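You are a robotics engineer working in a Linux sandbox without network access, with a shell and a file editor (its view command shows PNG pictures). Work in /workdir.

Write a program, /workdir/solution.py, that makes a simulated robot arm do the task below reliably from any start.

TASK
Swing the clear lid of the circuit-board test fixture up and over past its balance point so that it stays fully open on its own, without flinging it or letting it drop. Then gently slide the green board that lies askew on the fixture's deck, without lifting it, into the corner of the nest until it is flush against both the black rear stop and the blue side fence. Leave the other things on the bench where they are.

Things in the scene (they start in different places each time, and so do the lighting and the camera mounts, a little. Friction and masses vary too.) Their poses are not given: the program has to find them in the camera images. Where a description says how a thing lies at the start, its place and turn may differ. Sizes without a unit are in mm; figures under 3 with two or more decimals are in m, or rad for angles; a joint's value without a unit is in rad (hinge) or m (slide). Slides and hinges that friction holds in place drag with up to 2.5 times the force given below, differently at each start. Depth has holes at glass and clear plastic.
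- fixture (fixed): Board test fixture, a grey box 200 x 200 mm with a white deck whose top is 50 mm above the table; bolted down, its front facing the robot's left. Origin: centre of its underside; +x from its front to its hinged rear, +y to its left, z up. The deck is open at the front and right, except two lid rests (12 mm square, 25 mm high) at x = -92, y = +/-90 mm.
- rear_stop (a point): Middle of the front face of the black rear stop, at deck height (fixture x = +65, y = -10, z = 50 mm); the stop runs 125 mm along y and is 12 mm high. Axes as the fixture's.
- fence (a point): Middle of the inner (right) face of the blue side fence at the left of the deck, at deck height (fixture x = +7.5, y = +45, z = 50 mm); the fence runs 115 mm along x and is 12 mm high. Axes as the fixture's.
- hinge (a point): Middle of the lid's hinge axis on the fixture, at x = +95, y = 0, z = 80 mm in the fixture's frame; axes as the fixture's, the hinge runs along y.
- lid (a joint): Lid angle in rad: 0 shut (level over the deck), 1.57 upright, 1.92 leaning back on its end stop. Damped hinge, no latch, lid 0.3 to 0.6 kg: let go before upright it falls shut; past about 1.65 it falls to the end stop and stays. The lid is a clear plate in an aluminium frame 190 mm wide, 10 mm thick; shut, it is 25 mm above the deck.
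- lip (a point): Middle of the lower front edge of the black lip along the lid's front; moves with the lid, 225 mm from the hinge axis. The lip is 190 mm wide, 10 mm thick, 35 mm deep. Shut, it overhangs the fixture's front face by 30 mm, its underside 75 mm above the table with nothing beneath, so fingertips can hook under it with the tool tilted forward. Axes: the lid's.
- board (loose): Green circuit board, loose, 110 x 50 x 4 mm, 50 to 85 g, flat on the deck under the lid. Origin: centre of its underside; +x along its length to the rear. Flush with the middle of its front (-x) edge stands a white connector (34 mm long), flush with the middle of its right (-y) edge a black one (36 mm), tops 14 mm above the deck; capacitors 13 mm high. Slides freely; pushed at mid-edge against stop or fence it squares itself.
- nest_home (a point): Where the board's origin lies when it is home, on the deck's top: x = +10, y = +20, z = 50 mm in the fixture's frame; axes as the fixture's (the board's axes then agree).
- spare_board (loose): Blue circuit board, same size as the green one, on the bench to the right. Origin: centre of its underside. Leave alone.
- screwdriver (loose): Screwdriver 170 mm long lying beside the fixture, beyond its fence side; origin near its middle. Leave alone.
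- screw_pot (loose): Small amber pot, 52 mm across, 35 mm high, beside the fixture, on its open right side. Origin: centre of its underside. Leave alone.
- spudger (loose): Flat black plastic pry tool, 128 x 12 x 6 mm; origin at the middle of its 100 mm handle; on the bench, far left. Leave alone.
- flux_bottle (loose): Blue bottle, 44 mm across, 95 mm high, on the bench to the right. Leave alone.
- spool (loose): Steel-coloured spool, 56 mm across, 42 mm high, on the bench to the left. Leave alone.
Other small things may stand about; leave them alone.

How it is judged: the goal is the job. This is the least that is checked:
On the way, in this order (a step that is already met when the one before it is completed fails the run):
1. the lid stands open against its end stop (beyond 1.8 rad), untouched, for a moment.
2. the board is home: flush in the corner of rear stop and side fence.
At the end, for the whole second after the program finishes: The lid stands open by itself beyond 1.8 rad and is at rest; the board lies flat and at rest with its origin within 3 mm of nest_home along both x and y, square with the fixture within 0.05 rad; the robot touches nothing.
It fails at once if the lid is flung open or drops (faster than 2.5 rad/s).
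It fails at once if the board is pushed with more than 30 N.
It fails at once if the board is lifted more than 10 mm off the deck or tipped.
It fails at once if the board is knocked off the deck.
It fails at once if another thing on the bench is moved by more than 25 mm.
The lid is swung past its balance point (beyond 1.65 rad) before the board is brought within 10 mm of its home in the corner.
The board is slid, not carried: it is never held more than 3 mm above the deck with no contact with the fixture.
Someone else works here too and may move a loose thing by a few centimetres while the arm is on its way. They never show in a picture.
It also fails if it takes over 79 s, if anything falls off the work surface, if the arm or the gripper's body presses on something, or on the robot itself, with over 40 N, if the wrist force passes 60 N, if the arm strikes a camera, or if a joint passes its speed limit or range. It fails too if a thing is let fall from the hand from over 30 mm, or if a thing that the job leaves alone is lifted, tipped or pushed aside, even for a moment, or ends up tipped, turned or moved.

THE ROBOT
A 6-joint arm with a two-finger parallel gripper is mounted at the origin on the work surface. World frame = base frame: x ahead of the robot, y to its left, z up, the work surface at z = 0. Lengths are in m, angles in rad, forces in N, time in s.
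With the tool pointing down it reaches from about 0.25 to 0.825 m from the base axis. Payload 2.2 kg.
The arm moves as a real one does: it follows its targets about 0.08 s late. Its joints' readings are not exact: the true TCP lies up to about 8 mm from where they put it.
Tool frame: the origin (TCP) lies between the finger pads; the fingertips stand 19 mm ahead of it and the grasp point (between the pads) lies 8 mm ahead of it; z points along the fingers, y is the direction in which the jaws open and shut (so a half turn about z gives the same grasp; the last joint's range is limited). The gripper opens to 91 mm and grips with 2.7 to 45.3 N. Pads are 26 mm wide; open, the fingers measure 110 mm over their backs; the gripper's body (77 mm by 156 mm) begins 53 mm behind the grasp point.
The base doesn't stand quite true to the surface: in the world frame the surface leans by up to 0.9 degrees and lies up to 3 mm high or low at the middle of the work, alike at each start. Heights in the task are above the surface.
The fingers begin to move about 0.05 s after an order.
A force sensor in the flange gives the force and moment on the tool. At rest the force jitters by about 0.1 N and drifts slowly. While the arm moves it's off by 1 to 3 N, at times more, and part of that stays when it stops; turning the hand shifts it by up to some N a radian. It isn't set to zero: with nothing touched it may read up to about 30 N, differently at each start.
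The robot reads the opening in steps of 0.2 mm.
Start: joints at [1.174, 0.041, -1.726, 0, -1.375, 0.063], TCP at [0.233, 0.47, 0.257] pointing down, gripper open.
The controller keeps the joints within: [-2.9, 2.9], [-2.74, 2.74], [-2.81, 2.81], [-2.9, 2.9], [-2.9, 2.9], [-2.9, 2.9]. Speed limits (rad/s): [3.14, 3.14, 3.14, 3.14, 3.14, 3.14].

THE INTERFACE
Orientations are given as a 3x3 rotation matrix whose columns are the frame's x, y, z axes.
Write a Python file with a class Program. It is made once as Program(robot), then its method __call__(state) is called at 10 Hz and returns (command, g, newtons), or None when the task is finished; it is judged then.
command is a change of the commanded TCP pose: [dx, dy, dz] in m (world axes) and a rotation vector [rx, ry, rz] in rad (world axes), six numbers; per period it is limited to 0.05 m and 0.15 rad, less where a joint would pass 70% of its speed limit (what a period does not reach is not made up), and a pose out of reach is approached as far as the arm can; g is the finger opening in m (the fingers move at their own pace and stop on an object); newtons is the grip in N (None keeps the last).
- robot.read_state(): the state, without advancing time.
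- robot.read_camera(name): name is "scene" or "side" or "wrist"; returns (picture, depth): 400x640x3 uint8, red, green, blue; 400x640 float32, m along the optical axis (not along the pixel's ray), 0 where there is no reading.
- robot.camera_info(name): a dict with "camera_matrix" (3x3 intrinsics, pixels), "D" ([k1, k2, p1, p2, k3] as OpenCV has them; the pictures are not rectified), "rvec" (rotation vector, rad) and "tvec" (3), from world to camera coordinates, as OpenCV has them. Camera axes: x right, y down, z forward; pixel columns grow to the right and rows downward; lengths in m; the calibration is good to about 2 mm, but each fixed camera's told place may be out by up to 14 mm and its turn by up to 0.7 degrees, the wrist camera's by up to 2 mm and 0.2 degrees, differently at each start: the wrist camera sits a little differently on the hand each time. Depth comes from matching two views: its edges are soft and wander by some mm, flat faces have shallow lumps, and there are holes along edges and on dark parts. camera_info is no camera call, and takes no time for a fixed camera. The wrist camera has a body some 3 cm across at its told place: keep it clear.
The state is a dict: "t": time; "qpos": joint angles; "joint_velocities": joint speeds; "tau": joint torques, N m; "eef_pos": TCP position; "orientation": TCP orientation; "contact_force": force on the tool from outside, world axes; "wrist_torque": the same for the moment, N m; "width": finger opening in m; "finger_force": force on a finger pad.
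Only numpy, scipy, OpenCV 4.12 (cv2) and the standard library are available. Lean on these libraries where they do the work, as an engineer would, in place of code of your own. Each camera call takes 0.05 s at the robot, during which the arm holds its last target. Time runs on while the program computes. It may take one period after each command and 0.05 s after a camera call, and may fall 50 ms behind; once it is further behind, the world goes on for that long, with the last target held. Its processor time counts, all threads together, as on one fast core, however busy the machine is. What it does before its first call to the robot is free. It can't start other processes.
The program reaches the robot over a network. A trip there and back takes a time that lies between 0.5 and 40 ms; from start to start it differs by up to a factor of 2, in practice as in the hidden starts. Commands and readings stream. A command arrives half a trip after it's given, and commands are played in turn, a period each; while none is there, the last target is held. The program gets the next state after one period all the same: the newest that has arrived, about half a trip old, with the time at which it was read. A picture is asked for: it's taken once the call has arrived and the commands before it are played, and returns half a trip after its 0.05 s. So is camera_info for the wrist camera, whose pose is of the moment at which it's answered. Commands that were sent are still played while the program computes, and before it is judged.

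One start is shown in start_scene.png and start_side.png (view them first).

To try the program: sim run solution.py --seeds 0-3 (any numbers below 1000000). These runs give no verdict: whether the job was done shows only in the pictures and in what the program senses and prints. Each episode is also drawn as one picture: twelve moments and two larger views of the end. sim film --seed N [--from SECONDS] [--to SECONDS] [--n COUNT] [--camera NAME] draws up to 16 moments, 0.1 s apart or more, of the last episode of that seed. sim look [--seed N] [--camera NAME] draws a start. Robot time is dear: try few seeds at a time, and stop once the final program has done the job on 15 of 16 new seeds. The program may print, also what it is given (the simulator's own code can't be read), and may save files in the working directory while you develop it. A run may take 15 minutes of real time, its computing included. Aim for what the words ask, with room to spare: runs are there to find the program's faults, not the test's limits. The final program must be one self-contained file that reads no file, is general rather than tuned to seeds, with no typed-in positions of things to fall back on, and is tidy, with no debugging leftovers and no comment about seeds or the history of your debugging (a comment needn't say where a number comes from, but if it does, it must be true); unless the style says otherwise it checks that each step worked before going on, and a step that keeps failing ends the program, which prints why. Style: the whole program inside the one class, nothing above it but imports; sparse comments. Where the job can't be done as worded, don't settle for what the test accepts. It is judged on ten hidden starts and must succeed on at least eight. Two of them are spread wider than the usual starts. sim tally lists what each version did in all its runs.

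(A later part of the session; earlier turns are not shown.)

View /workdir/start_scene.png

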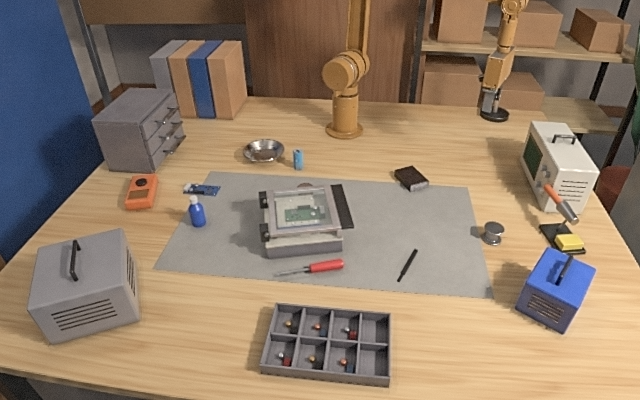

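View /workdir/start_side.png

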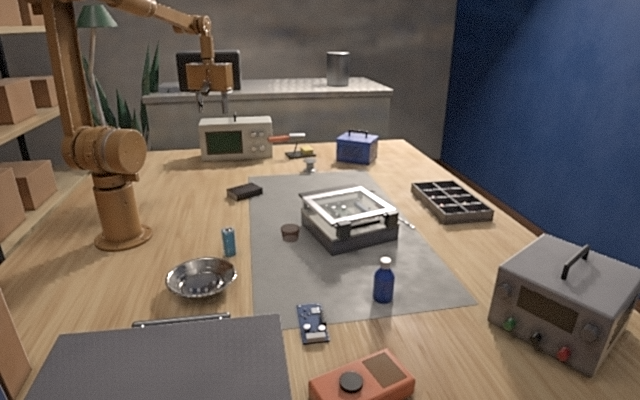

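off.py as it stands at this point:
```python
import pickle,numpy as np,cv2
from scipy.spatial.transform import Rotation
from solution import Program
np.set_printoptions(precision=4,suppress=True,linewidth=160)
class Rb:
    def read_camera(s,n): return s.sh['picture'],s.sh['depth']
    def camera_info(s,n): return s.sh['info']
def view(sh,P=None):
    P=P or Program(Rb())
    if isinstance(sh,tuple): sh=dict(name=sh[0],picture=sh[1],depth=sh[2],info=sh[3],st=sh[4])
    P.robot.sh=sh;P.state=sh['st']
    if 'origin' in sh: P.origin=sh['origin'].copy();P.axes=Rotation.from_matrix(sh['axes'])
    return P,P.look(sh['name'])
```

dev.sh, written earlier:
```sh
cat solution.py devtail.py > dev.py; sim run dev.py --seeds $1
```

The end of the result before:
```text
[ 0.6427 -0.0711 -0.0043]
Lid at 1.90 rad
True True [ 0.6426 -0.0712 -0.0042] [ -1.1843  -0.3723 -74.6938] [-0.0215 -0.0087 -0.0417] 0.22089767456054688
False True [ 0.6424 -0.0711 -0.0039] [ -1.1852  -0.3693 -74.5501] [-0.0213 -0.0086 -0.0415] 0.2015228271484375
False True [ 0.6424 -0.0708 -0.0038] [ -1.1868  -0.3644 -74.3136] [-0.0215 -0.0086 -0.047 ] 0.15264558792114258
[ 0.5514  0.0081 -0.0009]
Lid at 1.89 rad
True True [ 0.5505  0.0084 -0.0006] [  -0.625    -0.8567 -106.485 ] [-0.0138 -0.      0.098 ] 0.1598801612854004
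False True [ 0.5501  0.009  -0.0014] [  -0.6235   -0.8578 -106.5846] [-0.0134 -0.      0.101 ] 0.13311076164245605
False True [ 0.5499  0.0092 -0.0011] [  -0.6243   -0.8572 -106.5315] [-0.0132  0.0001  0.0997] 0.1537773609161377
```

```bash
cd /workdir; bash dev.sh 2-3
```

```text
seed 2: ran (44.94 s, 1.42 s of it while the program computed)
  peaks (forces smoothed over 0.04 s; joint_speed as a share of its limit): {'wrist_N': 9.66, 'joint_speed': 0.31}
  printed:
    Lid at 1.92 rad
    Board 27.0 mm from the stop, 23.0 mm from the fence, turned -0.200 rad
    Board 32.0 mm from the stop, -0.0 mm from the fence, turned -0.016 rad
    Board 31.9 mm from the stop, 0.2 mm from the fence, turned -0.011 rad
    Board 0.4 mm from the stop, 0.6 mm from the fence, turned -0.004 rad
    Done: the lid is open and the board is home
    /workdir/data/r_997_496.pkl fixture [ 0.4963 -0.0755 -0.0014] [  -0.5898   -0.9861 -104.0449]
seed 3: ran (45.59 s, 1.56 s of it while the program computed)
  peaks (forces smoothed over 0.04 s; joint_speed as a share of its limit): {'wrist_N': 8.52, 'joint_speed': 0.35}
  printed:
    Lid at 1.92 rad
    Board 34.5 mm from the stop, 28.2 mm from the fence, turned -0.149 rad
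    Board 38.5 mm from the stop, 0.3 mm from the fence, turned -0.020 rad
    Board 38.5 mm from the stop, 0.1 mm from the fence, turned -0.014 rad
    Board 0.0 mm from the stop, 0.6 mm from the fence, turned -0.003 rad
    Done: the lid is open and the board is home
    /workdir/data/r_34_536.pkl fixture [ 0.536  -0.1381 -0.0007] [ -0.9763  -0.5583 -87.1652]
seed 2 drawn, picture: /workdir/pics/film_9_2.png
seed 3 drawn, picture: /workdir/pics/film_9_3.png
2 run
```

View /workdir/pics/film_9_2.png

```bash
cd /workdir; cat > v6.py <<'E'
from off import *
import sys
S,L=pickle.load(open(sys.argv[1],'rb'))
W=[s for s in S if s['name']=='wrist'][2:]
ims=[s['picture'][...,::-1] for s in W]
while len(ims)%3: ims.append(ims[0]*0)
cv2.imwrite('v.png',np.vstack([np.hstack(ims[i:i+3]) for i in range(0,len(ims),3)]))
f0=None
for l in L:
    p=(l['eef_pos']-l['origin'])@l['axes']*1000
    if l['t']>18 and p[2]<90:
        if f0 is None: f0=l['contact_force']
        print('%.1f'%l['t'],p.round(1),((l['target']-l['eef_pos'])@l['axes']*1000).round(1),((l['contact_force']-f0)@l['axes']).round(1))
E
python3 v6.py data/r_997_496.pkl
```

View /workdir/v.png

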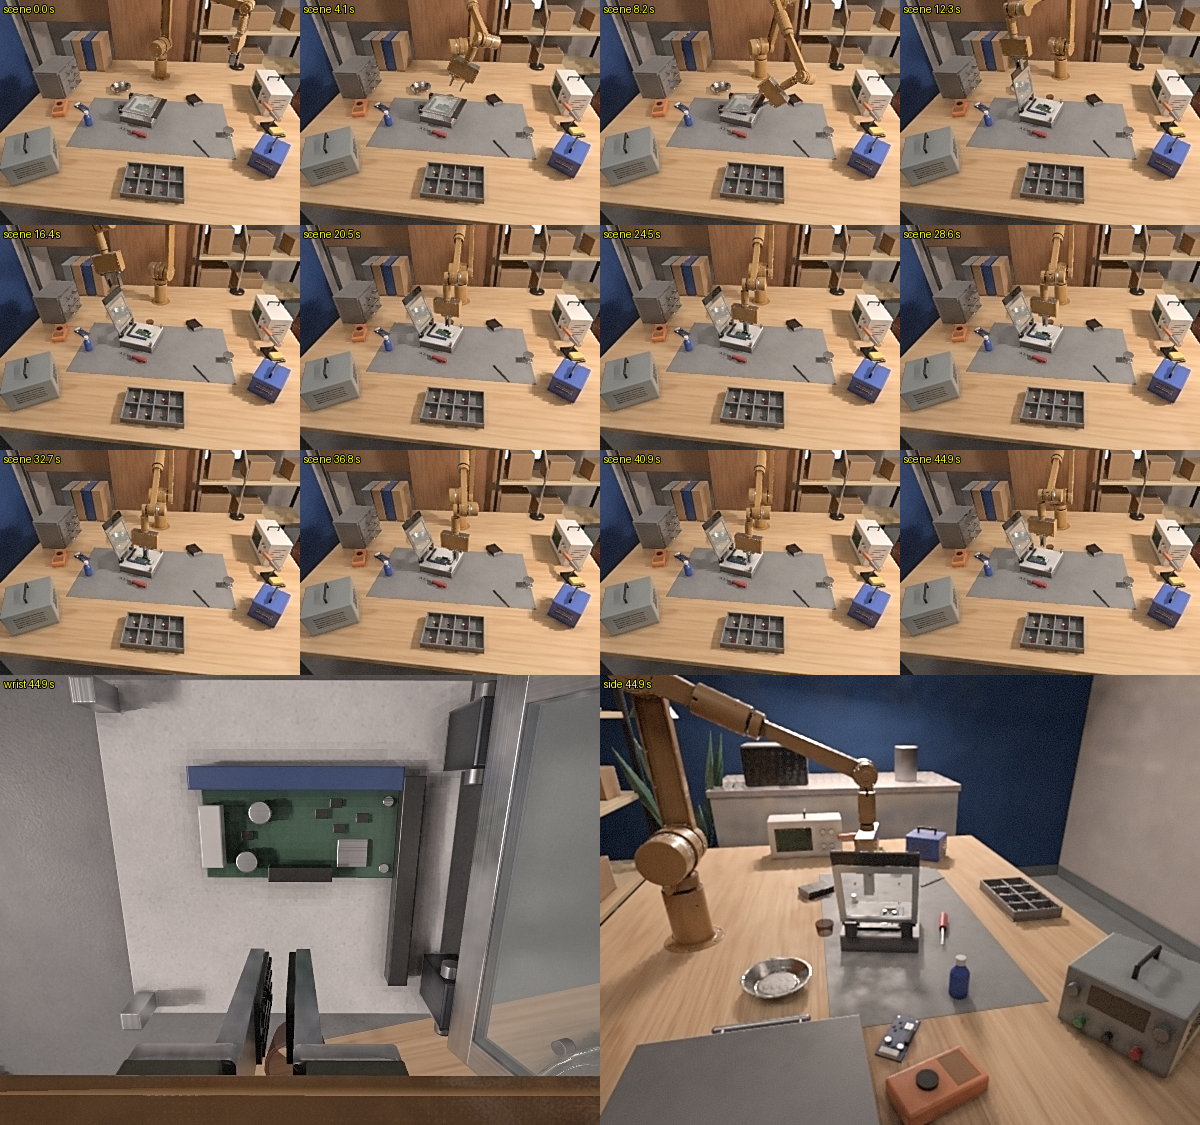

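```text
21.4 [-22.9 -49.6  89.1] [ 0.9 -0.7 -7. ] [0. 0. 0.]
21.5 [-22.8 -50.   85.7] [ 0.9 -0.3 -6.5] [ 0.5  0.5 -0.5]
21.6 [-22.8 -50.1  82.7] [ 0.8 -0.2 -5.9] [ 0.3  0.4 -0.7]
21.7 [-22.7 -50.2  79.8] [ 0.7 -0.1 -5.1] [0.3 0.3 0. ]
21.8 [-22.7 -50.2  77.4] [ 0.7 -0.1 -3.9] [ 0.3  0.7 -0.4]
21.9 [-22.7 -50.3  75.5] [ 0.8 -0.  -2.5] [ 0.5  1.  -0.3]
22.0 [-22.8 -50.3  74.2] [ 0.8  0.  -1.2] [ 0.7  0.8 -0.5]
22.1 [-22.8 -50.3  73.8] [ 0.8 -0.  -0.8] [ 0.5  1.  -0.8]
22.2 [-22.8 -50.3  73.8] [ 0.8  2.  -0.8] [ 0.7  0.5 -0.7]
22.3 [-22.5 -50.3  73.6] [ 0.5  4.  -0.6] [ 0.8  0.9 -0.2]
22.4 [-21.7 -50.9  71.6] [-0.3  6.6  1.4] [ 0.1  0.9 -0.4]
22.5 [-21.2 -50.6  70. ] [-0.8  8.3  3. ] [ 0.8  0.1 -0.7]
22.6 [-21.5 -47.   71.2] [-0.5  6.7  1.8] [ 0.4  0.8 -0.9]
22.7 [-21.9 -43.3  72.5] [-0.1  5.   0.5] [ 0.4  0.5 -0.9]
22.8 [-22.1 -40.5  73.1] [ 0.1  4.2 -0.1] [ 0.8 -0.2 -0.5]
22.9 [-22.2 -38.   73.4] [ 0.2  3.7 -0.4] [-0.  -0.2 -0.9]
23.0 [-22.3 -35.7  73.6] [ 0.3  3.4 -0.6] [ 0.  -0.7 -1.5]
23.1 [-22.4 -33.4  73.7] [ 0.4  3.  -0.7] [ 0.5 -0.  -0.9]
23.2 [-22.4 -31.3  73.7] [ 0.5  2.4 -0.7] [ 0.4  0.2 -0.3]
23.3 [-22.3 -29.8  73.8] [ 0.4  2.3 -0.8] [ 0.2  0.  -1.1]
23.4 [-22.3 -28.4  73.8] [ 0.3  2.  -0.8] [-0.3  0.2 -0.7]
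23.5 [-22.3 -27.2  73.8] [ 0.3  1.7 -0.8] [ 0.3  0.  -0.5]
23.6 [-22.3 -26.1  73.8] [ 0.3  1.5 -0.8] [ 0.4  0.5 -0.7]
23.7 [-22.3 -25.2  73.8] [ 0.3  1.3 -0.8] [ 0.2  0.1 -1. ]
23.8 [-22.3 -24.4  73.8] [ 0.3  1.1 -0.8] [-0.1 -0.1 -0.6]
23.9 [-22.3 -23.7  73.8] [ 0.3  0.9 -0.8] [ 0.4  0.1 -0.4]
24.0 [-22.3 -23.2  73.8] [ 0.3  0.8 -0.8] [ 0.3  0.3 -0.5]
24.1 [-22.3 -22.7  73.8] [ 0.3  0.7 -0.8] [ 0.3  0.1 -0.5]
24.2 [-22.3 -22.3  73.8] [ 0.3  0.6 -0.8] [-0.   0.2 -0.4]
24.3 [-22.3 -21.9  73.8] [ 0.3  0.6 -0.8] [ 0.1  0.4 -0.8]
24.4 [-22.3 -21.5  73.8] [ 0.3  0.6 -0.8] [ 0.   0.2 -0.6]
24.5 [-22.3 -21.1  73.8] [ 0.3  0.6 -0.8] [ 0.1  0.5 -0.5]
24.6 [-22.3 -20.7  73.8] [ 0.3  0.6 -0.8] [ 0.3  0.6 -0.4]
24.7 [-22.3 -20.3  73.8] [ 0.3  0.6 -0.8] [ 0.3  0.4 -0.4]
24.8 [-22.3 -19.9  73.8] [ 0.3  0.6 -0.8] [ 0.3  0.1 -0.7]
24.9 [-22.3 -19.5  73.8] [ 0.3  0.6 -0.8] [ 0.5  0.1 -0.5]
25.0 [-22.3 -19.1  73.8] [ 0.3  0.6 -0.8] [ 0.1  0.4 -0.8]
25.1 [-22.3 -18.7  73.8] [ 0.3  0.6 -0.8] [ 0.4  0.2 -0.8]
25.2 [-22.3 -18.3  73.8] [ 0.3  0.7 -0.8] [ 0.3  0.3 -0.9]
25.3 [-22.3 -17.9  73.8] [ 0.3  0.7 -0.8] [ 0.3  0.4 -0.9]
25.4 [-22.3 -17.5  73.8] [ 0.3  0.7 -0.8] [ 0.4 -0.1 -1.2]
25.5 [-22.2 -17.4  73.8] [ 0.3  1.  -0.8] [ 0.1 -1.6  0.5]
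25.6 [-22.2 -17.4  73.8] [ 0.3  1.3 -0.8] [ 0.3 -3.7  2.6]
25.7 [-22.2 -17.3  73.8] [ 0.3  1.3 -0.8] [-0.2 -6.1  4.9]
25.8 [-22.2 -17.3  73.8] [ 0.3  1.3 -0.8] [-0.2 -7.   5.5]
25.9 [-22.2 -17.3  73.8] [ 0.3  0.5 -0.8] [-0.2 -7.   5.3]
26.0 [-22.2 -17.3  73.8] [ 0.3 -1.5 -0.8] [-0.3 -7.1  5.5]
26.1 [-22.2 -17.3  73.8] [ 0.3 -3.9 -0.8] [-0.4 -7.2  5.4]
26.2 [-22.2 -17.3  74. ] [ 0.3 -5.9 -1. ] [-0.1 -5.9 -0.8]
26.3 [-22.  -17.9  75. ] [ 0.1 -6.1 -2. ] [ 0.5  0.3 -0.8]
26.4 [-21.5 -20.3  75. ] [-0.5 -3.8 -2. ] [-0.   0.5 -1.1]
26.5 [-21.1 -22.3  74.5] [-0.9 -1.7 -1.5] [ 0.5  0.6 -0.9]
26.6 [-20.9 -23.   74.3] [-1.1 -1.1  1.2] [ 0.6  0.6 -0.8]
26.7 [-21.3 -23.2  74.4] [-0.7 -0.8  7.1] [ 0.2  0.6 -0.9]
26.8 [-21.9 -22.7  76.5] [-0.1 -1.3 12. ] [ 0.3  1.5 -1. ]
26.9 [-21.6 -25.3  80.9] [-0.3  1.3 13.6] [ 0.6  0.4 -1.1]
27.0 [-21.3 -27.5  86.4] [-0.7  3.5 10.6] [ 0.8 -0.4 -1.9]
29.7 [-23.1 -24.9  89.2] [ 0.7 -0.2 -7.2] [-0.2  0.2 -0.3]
29.8 [-23.1 -25.1  85.8] [ 0.8 -0.1 -6.6] [ 0.6  0.3 -0.9]
29.9 [-23.2 -25.2  82.7] [ 0.8 -0.  -5.9] [ 1.2  0.  -1.4]
30.0 [-23.2 -25.2  79.8] [ 0.9  0.  -5. ] [ 0.7  0.4 -0.6]
30.1 [-23.3 -25.3  77.3] [ 0.9  0.1 -3.8] [ 0.3  0.6 -0.4]
30.2 [-23.3 -25.3  75.4] [ 0.9  0.1 -2.4] [-0.1  0.1 -0.4]
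30.3 [-23.3 -25.3  74.2] [ 1.   0.1 -1.2] [ 0.4  0.3 -0.2]
30.4 [-23.3 -25.3  73.8] [ 1.   0.1 -0.8] [ 0.   0.3 -0.4]
30.5 [-23.3 -25.2  73.8] [ 1.   0.8 -0.8] [-0.   0.2 -0.6]
30.6 [-23.3 -25.2  73.7] [ 1.   1.5 -0.7] [ 0.2 -0.1 -0.3]
30.7 [-23.3 -25.5  73. ] [0.9 2.3 0. ] [ 0.1  0.5 -0.2]
30.8 [-23.  -25.8  72.1] [0.6 3.1 0.9] [ 0.3  0.2 -0.7]
30.9 [-22.6 -26.   71.4] [0.2 3.7 1.6] [ 0.4  0.5 -0.3]
31.0 [-22.3 -26.   70.9] [-0.1  4.1  2.1] [ 0.4  0.1 -0.9]
31.1 [-22.5 -24.5  71.8] [0.1 3.  1.2] [ 0.6  0.4 -0.9]
31.2 [-22.7 -22.9  72.8] [0.3 1.7 0.2] [ 0.5  0.7 -0.9]
31.3 [-22.8 -21.8  73.3] [ 0.4  1.1 -0.3] [ 0.5  0.9 -0.8]
31.4 [-22.9 -21.1  73.5] [ 0.5  0.8 -0.5] [ 0.1  0.5 -0.6]
31.5 [-22.9 -20.5  73.6] [ 0.5  0.6 -0.6] [ 0.3  0.3 -0.7]
31.6 [-22.9 -20.   73.7] [ 0.6  0.5 -0.7] [-0.   0.3 -1.1]
31.7 [-22.8 -19.5  73.8] [ 0.4  0.3 -0.8] [ 0.3  0.2 -0.6]
31.8 [-22.7 -19.   73.8] [ 0.4  0.3 -0.8] [ 0.1  0.5 -0.9]
31.9 [-22.8 -18.5  73.8] [ 0.4  0.2 -0.8] [-0.1  0.3 -1.1]
32.0 [-22.8 -18.1  73.8] [ 0.4  0.2 -0.8] [-0.3 -0.2 -0.9]
32.1 [-22.8 -17.7  73.8] [ 0.4  0.2 -0.8] [ 0.2  0.1 -1. ]
32.2 [-22.7 -17.6  73.8] [ 0.3  0.5 -0.8] [ 0.2  0.3 -0.7]
32.3 [-22.7 -17.2  73.8] [ 0.3  0.5 -0.8] [-0.3  0.3 -0.7]
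32.4 [-22.7 -17.2  73.8] [ 0.3  0.9 -0.8] [-0.3 -1.7  0.3]
32.5 [-22.7 -17.1  73.8] [ 0.3  1.2 -0.8] [-0.3 -3.3  1.9]
32.6 [-22.7 -17.1  73.8] [ 0.3  1.2 -0.8] [-0.3 -5.6  4.2]
32.7 [-22.7 -17.   73.8] [ 0.3  1.1 -0.8] [-0.5 -6.9  5.1]
32.8 [-22.7 -17.   73.8] [ 0.3  0.3 -0.8] [-0.4 -6.8  5.2]
32.9 [-22.7 -17.   73.8] [ 0.3 -1.7 -0.8] [-0.6 -7.1  5. ]
33.0 [-22.7 -17.   73.8] [ 0.3 -4.  -0.8] [-0.7 -6.9  5. ]
33.1 [-22.7 -17.   74. ] [ 0.3 -6.  -1. ] [-0.3 -5.6 -0.8]
33.2 [-22.4 -17.7  74.9] [ 0.1 -6.2 -1.9] [ 0.6  0.5 -1. ]
33.3 [-21.9 -20.3  74.9] [-0.5 -3.6 -1.9] [-0.3  0.3 -0.8]
33.4 [-21.5 -22.2  74.5] [-0.9 -1.7 -1.5] [-0.   0.7 -0.8]
33.5 [-21.3 -22.9  74.2] [-1.1 -1.   1.3] [ 0.1  0.3 -0.6]
33.6 [-21.7 -23.1  74.4] [-0.7 -0.8  7.1] [ 0.   0.  -0.8]
33.7 [-22.2 -22.6  76.5] [-0.1 -1.3 12. ] [ 0.3  1.4 -1.4]
33.8 [-22.  -25.2  80.9] [-0.4  1.3 13.6] [ 0.5 -0.4 -0.8]
33.9 [-21.7 -27.4  86.4] [-0.7  3.5 10.6] [ 0.8  0.4 -1.8]
37.1 [-98.2  22.7  87.7] [ 1.1 -2.3 -8.5] [ 0.3  1.5 -0.2]
37.2 [-97.9  21.6  83.6] [ 0.8 -1.2 -6.8] [ 0.7  0.3 -1.1]
37.3 [-97.7  21.1  80.3] [ 0.7 -0.6 -5.5] [ 0.5  0.7 -0.4]
37.4 [-97.7  20.8  77.6] [ 0.6 -0.3 -4.1] [-0.6  0.1 -0.6]
37.5 [-97.7  20.6  75.6] [ 0.6 -0.2 -2.6] [ 0.2  0.8 -0.7]
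37.6 [-97.7  20.5  74.3] [ 0.6 -0.1 -1.3] [ 0.2  1.  -0.4]
37.7 [-97.7  20.5  73.8] [ 0.6 -0.  -0.8] [ 0.4  0.6 -0.4]
37.8 [-97.7  20.5  73.8] [ 2.6 -0.  -0.8] [ 0.3  0.7 -0.1]
37.9 [-97.7  20.5  73.8] [ 4.6 -0.  -0.8] [0.2 0.8 0.1]
38.0 [-97.2  19.8  73.2] [ 6.1  0.6 -0.2] [0.1 0.7 0.5]
38.1 [-95.1  19.2  72.3] [6.  1.2 0.7] [ 0.3  0.5 -1.1]
38.2 [-92.6  19.4  71.6] [5.5 1.  1.4] [-0.5  0.3 -1.2]
38.3 [-90.   19.5  71.6] [4.9 0.9 1.4] [ 0.3 -0.5 -1.2]
38.4 [-87.7  19.8  72.4] [4.6 0.6 0.6] [-0.1  0.7 -0.8]
38.5 [-85.5  20.1  73.1] [ 4.4  0.4 -0.1] [-0.2  0.  -1.1]
38.6 [-83.4  20.4  73.5] [ 4.4  0.  -0.5] [-1.1  0.3 -0.7]
38.7 [-81.4  20.5  73.6] [ 4.3 -0.  -0.6] [-0.3 -0.1 -1. ]
38.8 [-79.4  20.5  73.7] [ 4.3 -0.  -0.7] [-1.   0.2 -1.5]
38.9 [-77.4  20.5  73.8] [ 4.3 -0.  -0.8] [-0.5  0.1 -0.9]
39.0 [-75.4  20.4  73.8] [ 4.3 -0.  -0.8] [-0.5  0.3 -0.9]
39.1 [-73.2  20.5  73.8] [ 3.8 -0.  -0.8] [-0.2  0.7 -1.5]
39.2 [-71.3  20.5  73.8] [ 3.2 -0.  -0.8] [-0.3  0.3 -0.8]
39.3 [-69.6  20.4  73.8] [ 2.8  0.  -0.8] [ 0.1  0.4 -1.3]
39.4 [-68.3  20.5  73.8] [ 2.5 -0.1 -0.8] [-0.3  0.2 -0.6]
39.5 [-67.1  20.6  73.8] [ 2.2 -0.1 -0.8] [ 0.1  0.3 -0.9]
39.6 [-66.1  20.5  73.8] [ 1.9 -0.1 -0.8] [ 0.1  0.1 -0.8]
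39.7 [-65.3  20.5  73.8] [ 1.7 -0.1 -0.8] [-0.2  0.4 -1. ]
39.8 [-64.5  20.5  73.8] [ 1.5 -0.1 -0.8] [-0.1  0.3 -0.8]
39.9 [-63.7  20.5  73.8] [ 1.2 -0.1 -0.8] [-0.3  0.1 -1.1]
40.0 [-63.2  20.5  73.8] [ 1.  -0.1 -0.8] [-0.1  0.4 -1. ]
40.1 [-62.7  20.5  73.8] [ 1.  -0.1 -0.8] [-0.2  0.  -0.8]
40.2 [-62.3  20.5  73.8] [ 1.  -0.1 -0.8] [ 0.2  0.3 -1. ]
40.3 [-61.9  20.5  73.8] [ 1.  -0.1 -0.8] [-0.4  0.5 -1.3]
40.4 [-61.6  20.7  73.8] [ 1.  -0.2 -0.8] [-0.3  1.2 -1. ]
40.5 [-61.2  20.7  73.8] [ 1.  -0.2 -0.8] [-0.3  0.1 -1.1]
40.6 [-60.8  20.7  73.8] [ 1.  -0.2 -0.8] [-0.3  0.3 -1.2]
40.7 [-60.4  20.7  73.8] [ 1.1 -0.2 -0.8] [-1.5  0.1 -1. ]
40.8 [-60.4  20.7  73.9] [ 1.4 -0.2 -0.9] [-3.2  0.2 -1.2]
40.9 [-60.3  20.7  74. ] [ 1.4 -0.2 -1. ] [-4.8  0.1 -1. ]
41.0 [-60.3  20.7  74. ] [ 1.3 -0.2 -1. ] [-6.  -0.1 -0.6]
41.1 [-60.3  20.7  74.1] [ 0.5 -0.2 -1.1] [-5.7 -0.6 -1.1]
41.2 [-60.3  20.7  74.1] [-1.5 -0.2 -1.1] [-5.9 -0.2 -1. ]
41.3 [-60.3  20.7  74.1] [-3.9 -0.2 -1.1] [-5.8 -0.1 -0.9]
41.4 [-60.4  20.6  74.1] [-5.7 -0.2 -1.1] [-1.8  0.4 -1.1]
41.5 [-61.6  20.4  74.1] [-5.4  0.1 -1.1] [ 0.1  0.6 -1.1]
41.6 [-63.7  19.9  74.1] [-3.2  0.5 -1.1] [-0.1  0.6 -0.7]
41.7 [-65.3  19.6  74.1] [-1.7  0.9 -1.1] [ 0.1  0.6 -0.5]
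41.8 [-66.   19.2  73.4] [-1.   1.3  2.1] [ 0.2  0.2 -1.3]
41.9 [-66.3  19.   72.9] [-0.7  1.5  8.5] [ 0.3  0.2 -0.7]
42.0 [-66.6  19.3  74.2] [-0.3  1.2 14.4] [ 0.1  0.2 -0.5]
42.1 [-66.7  19.1  79.1] [-0.3  1.3 15.4] [-0.2 -0.4 -1.3]
42.2 [-66.9  20.   87.4] [-0.   0.5  9.6] [ 0.1  1.4 -1.2]
```

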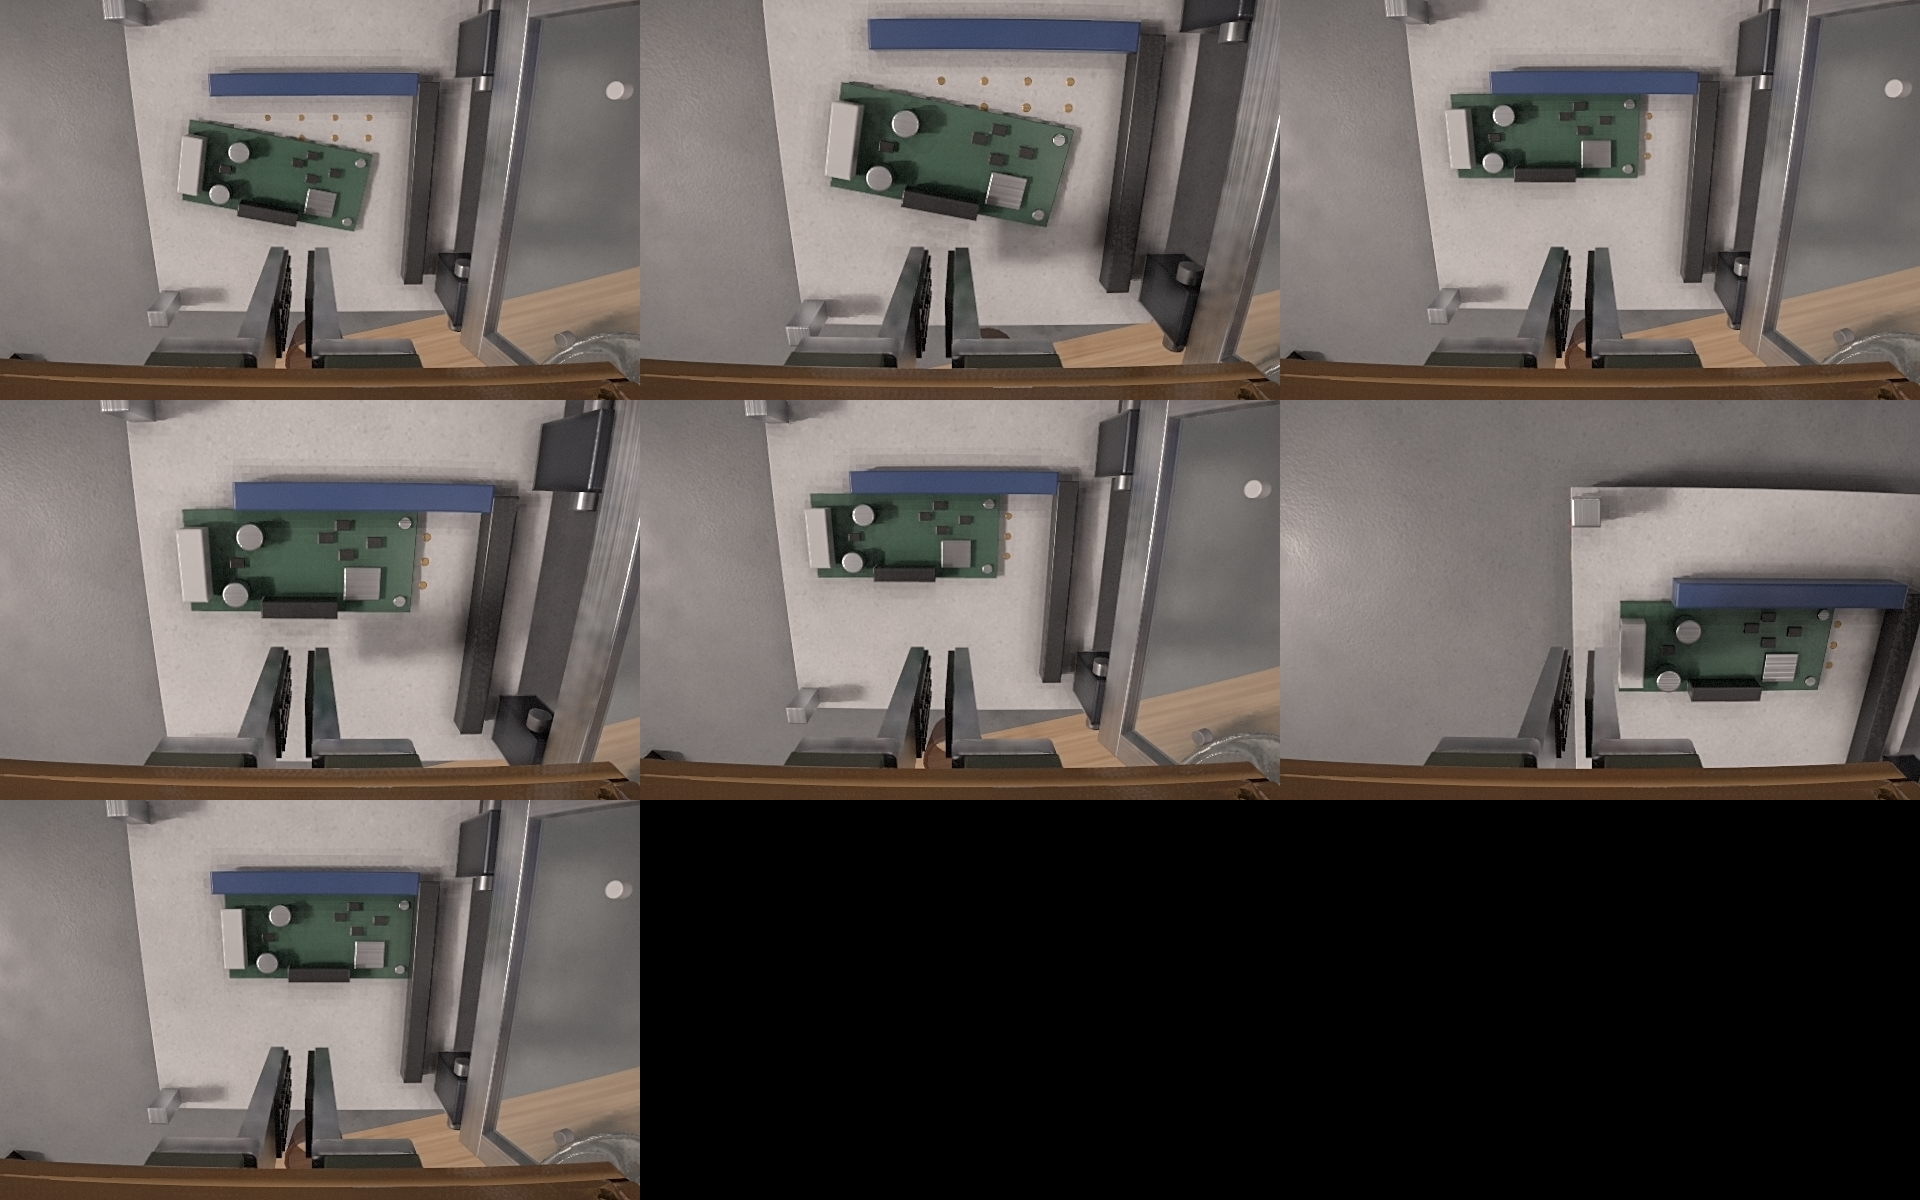

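```bash
cd /workdir; cat > v7.py <<'E'
from off import *
import sys
def rect(P,sh,z,box=(-.085,.08,-.015,.062),k=6000):
    x,y=np.meshgrid(np.arange(box[0],box[1],1/k),np.arange(box[3],box[2],-1/k))
    W=P.origin+P.axes.apply(np.stack([x,y,x*0+z],-1).reshape(-1,3));i=sh['info']
    uv=cv2.projectPoints(W,i['rvec'],i['tvec'],i['camera_matrix'],i['D'])[0].reshape(*x.shape,2).astype(np.float32)
    return cv2.remap(sh['picture'][...,::-1],uv,None,cv2.INTER_CUBIC)
if __name__=='__main__':
  rows=[]
  for f in sys.argv[1:]:
    S,L=pickle.load(open(f,'rb'));r=[]
    for sh in (S[6],S[-1]):
        P,v=view(sh);P.fit_nest(v);b=P.find_board(v);print(b)
        im=rect(P,sh,.054)
        for y in (.045,-.005):
            for x in range(0,990,60): cv2.line(im,(x,round((.062-y)*6000)),(x+15,round((.062-y)*6000)),(0,0,255))
        for x in (-.045,.065):
            for y in range(0,990,60): cv2.line(im,(round((x+.085)*6000),y),(round((x+.085)*6000),y+15),(0,0,255))
        r.append(im)
    rows.append(np.hstack(r))
  cv2.imwrite('v.png',np.vstack(rows))
E
python3 v7.py data/r_997_496.pkl data/r_34_536.pkl
```

View /workdir/v.png

```text
[-0.022   0.02   -0.0162]
[ 0.0096  0.0194 -0.0038]
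[-0.0285  0.0197 -0.0199]
[ 0.01    0.0194 -0.0033]
```

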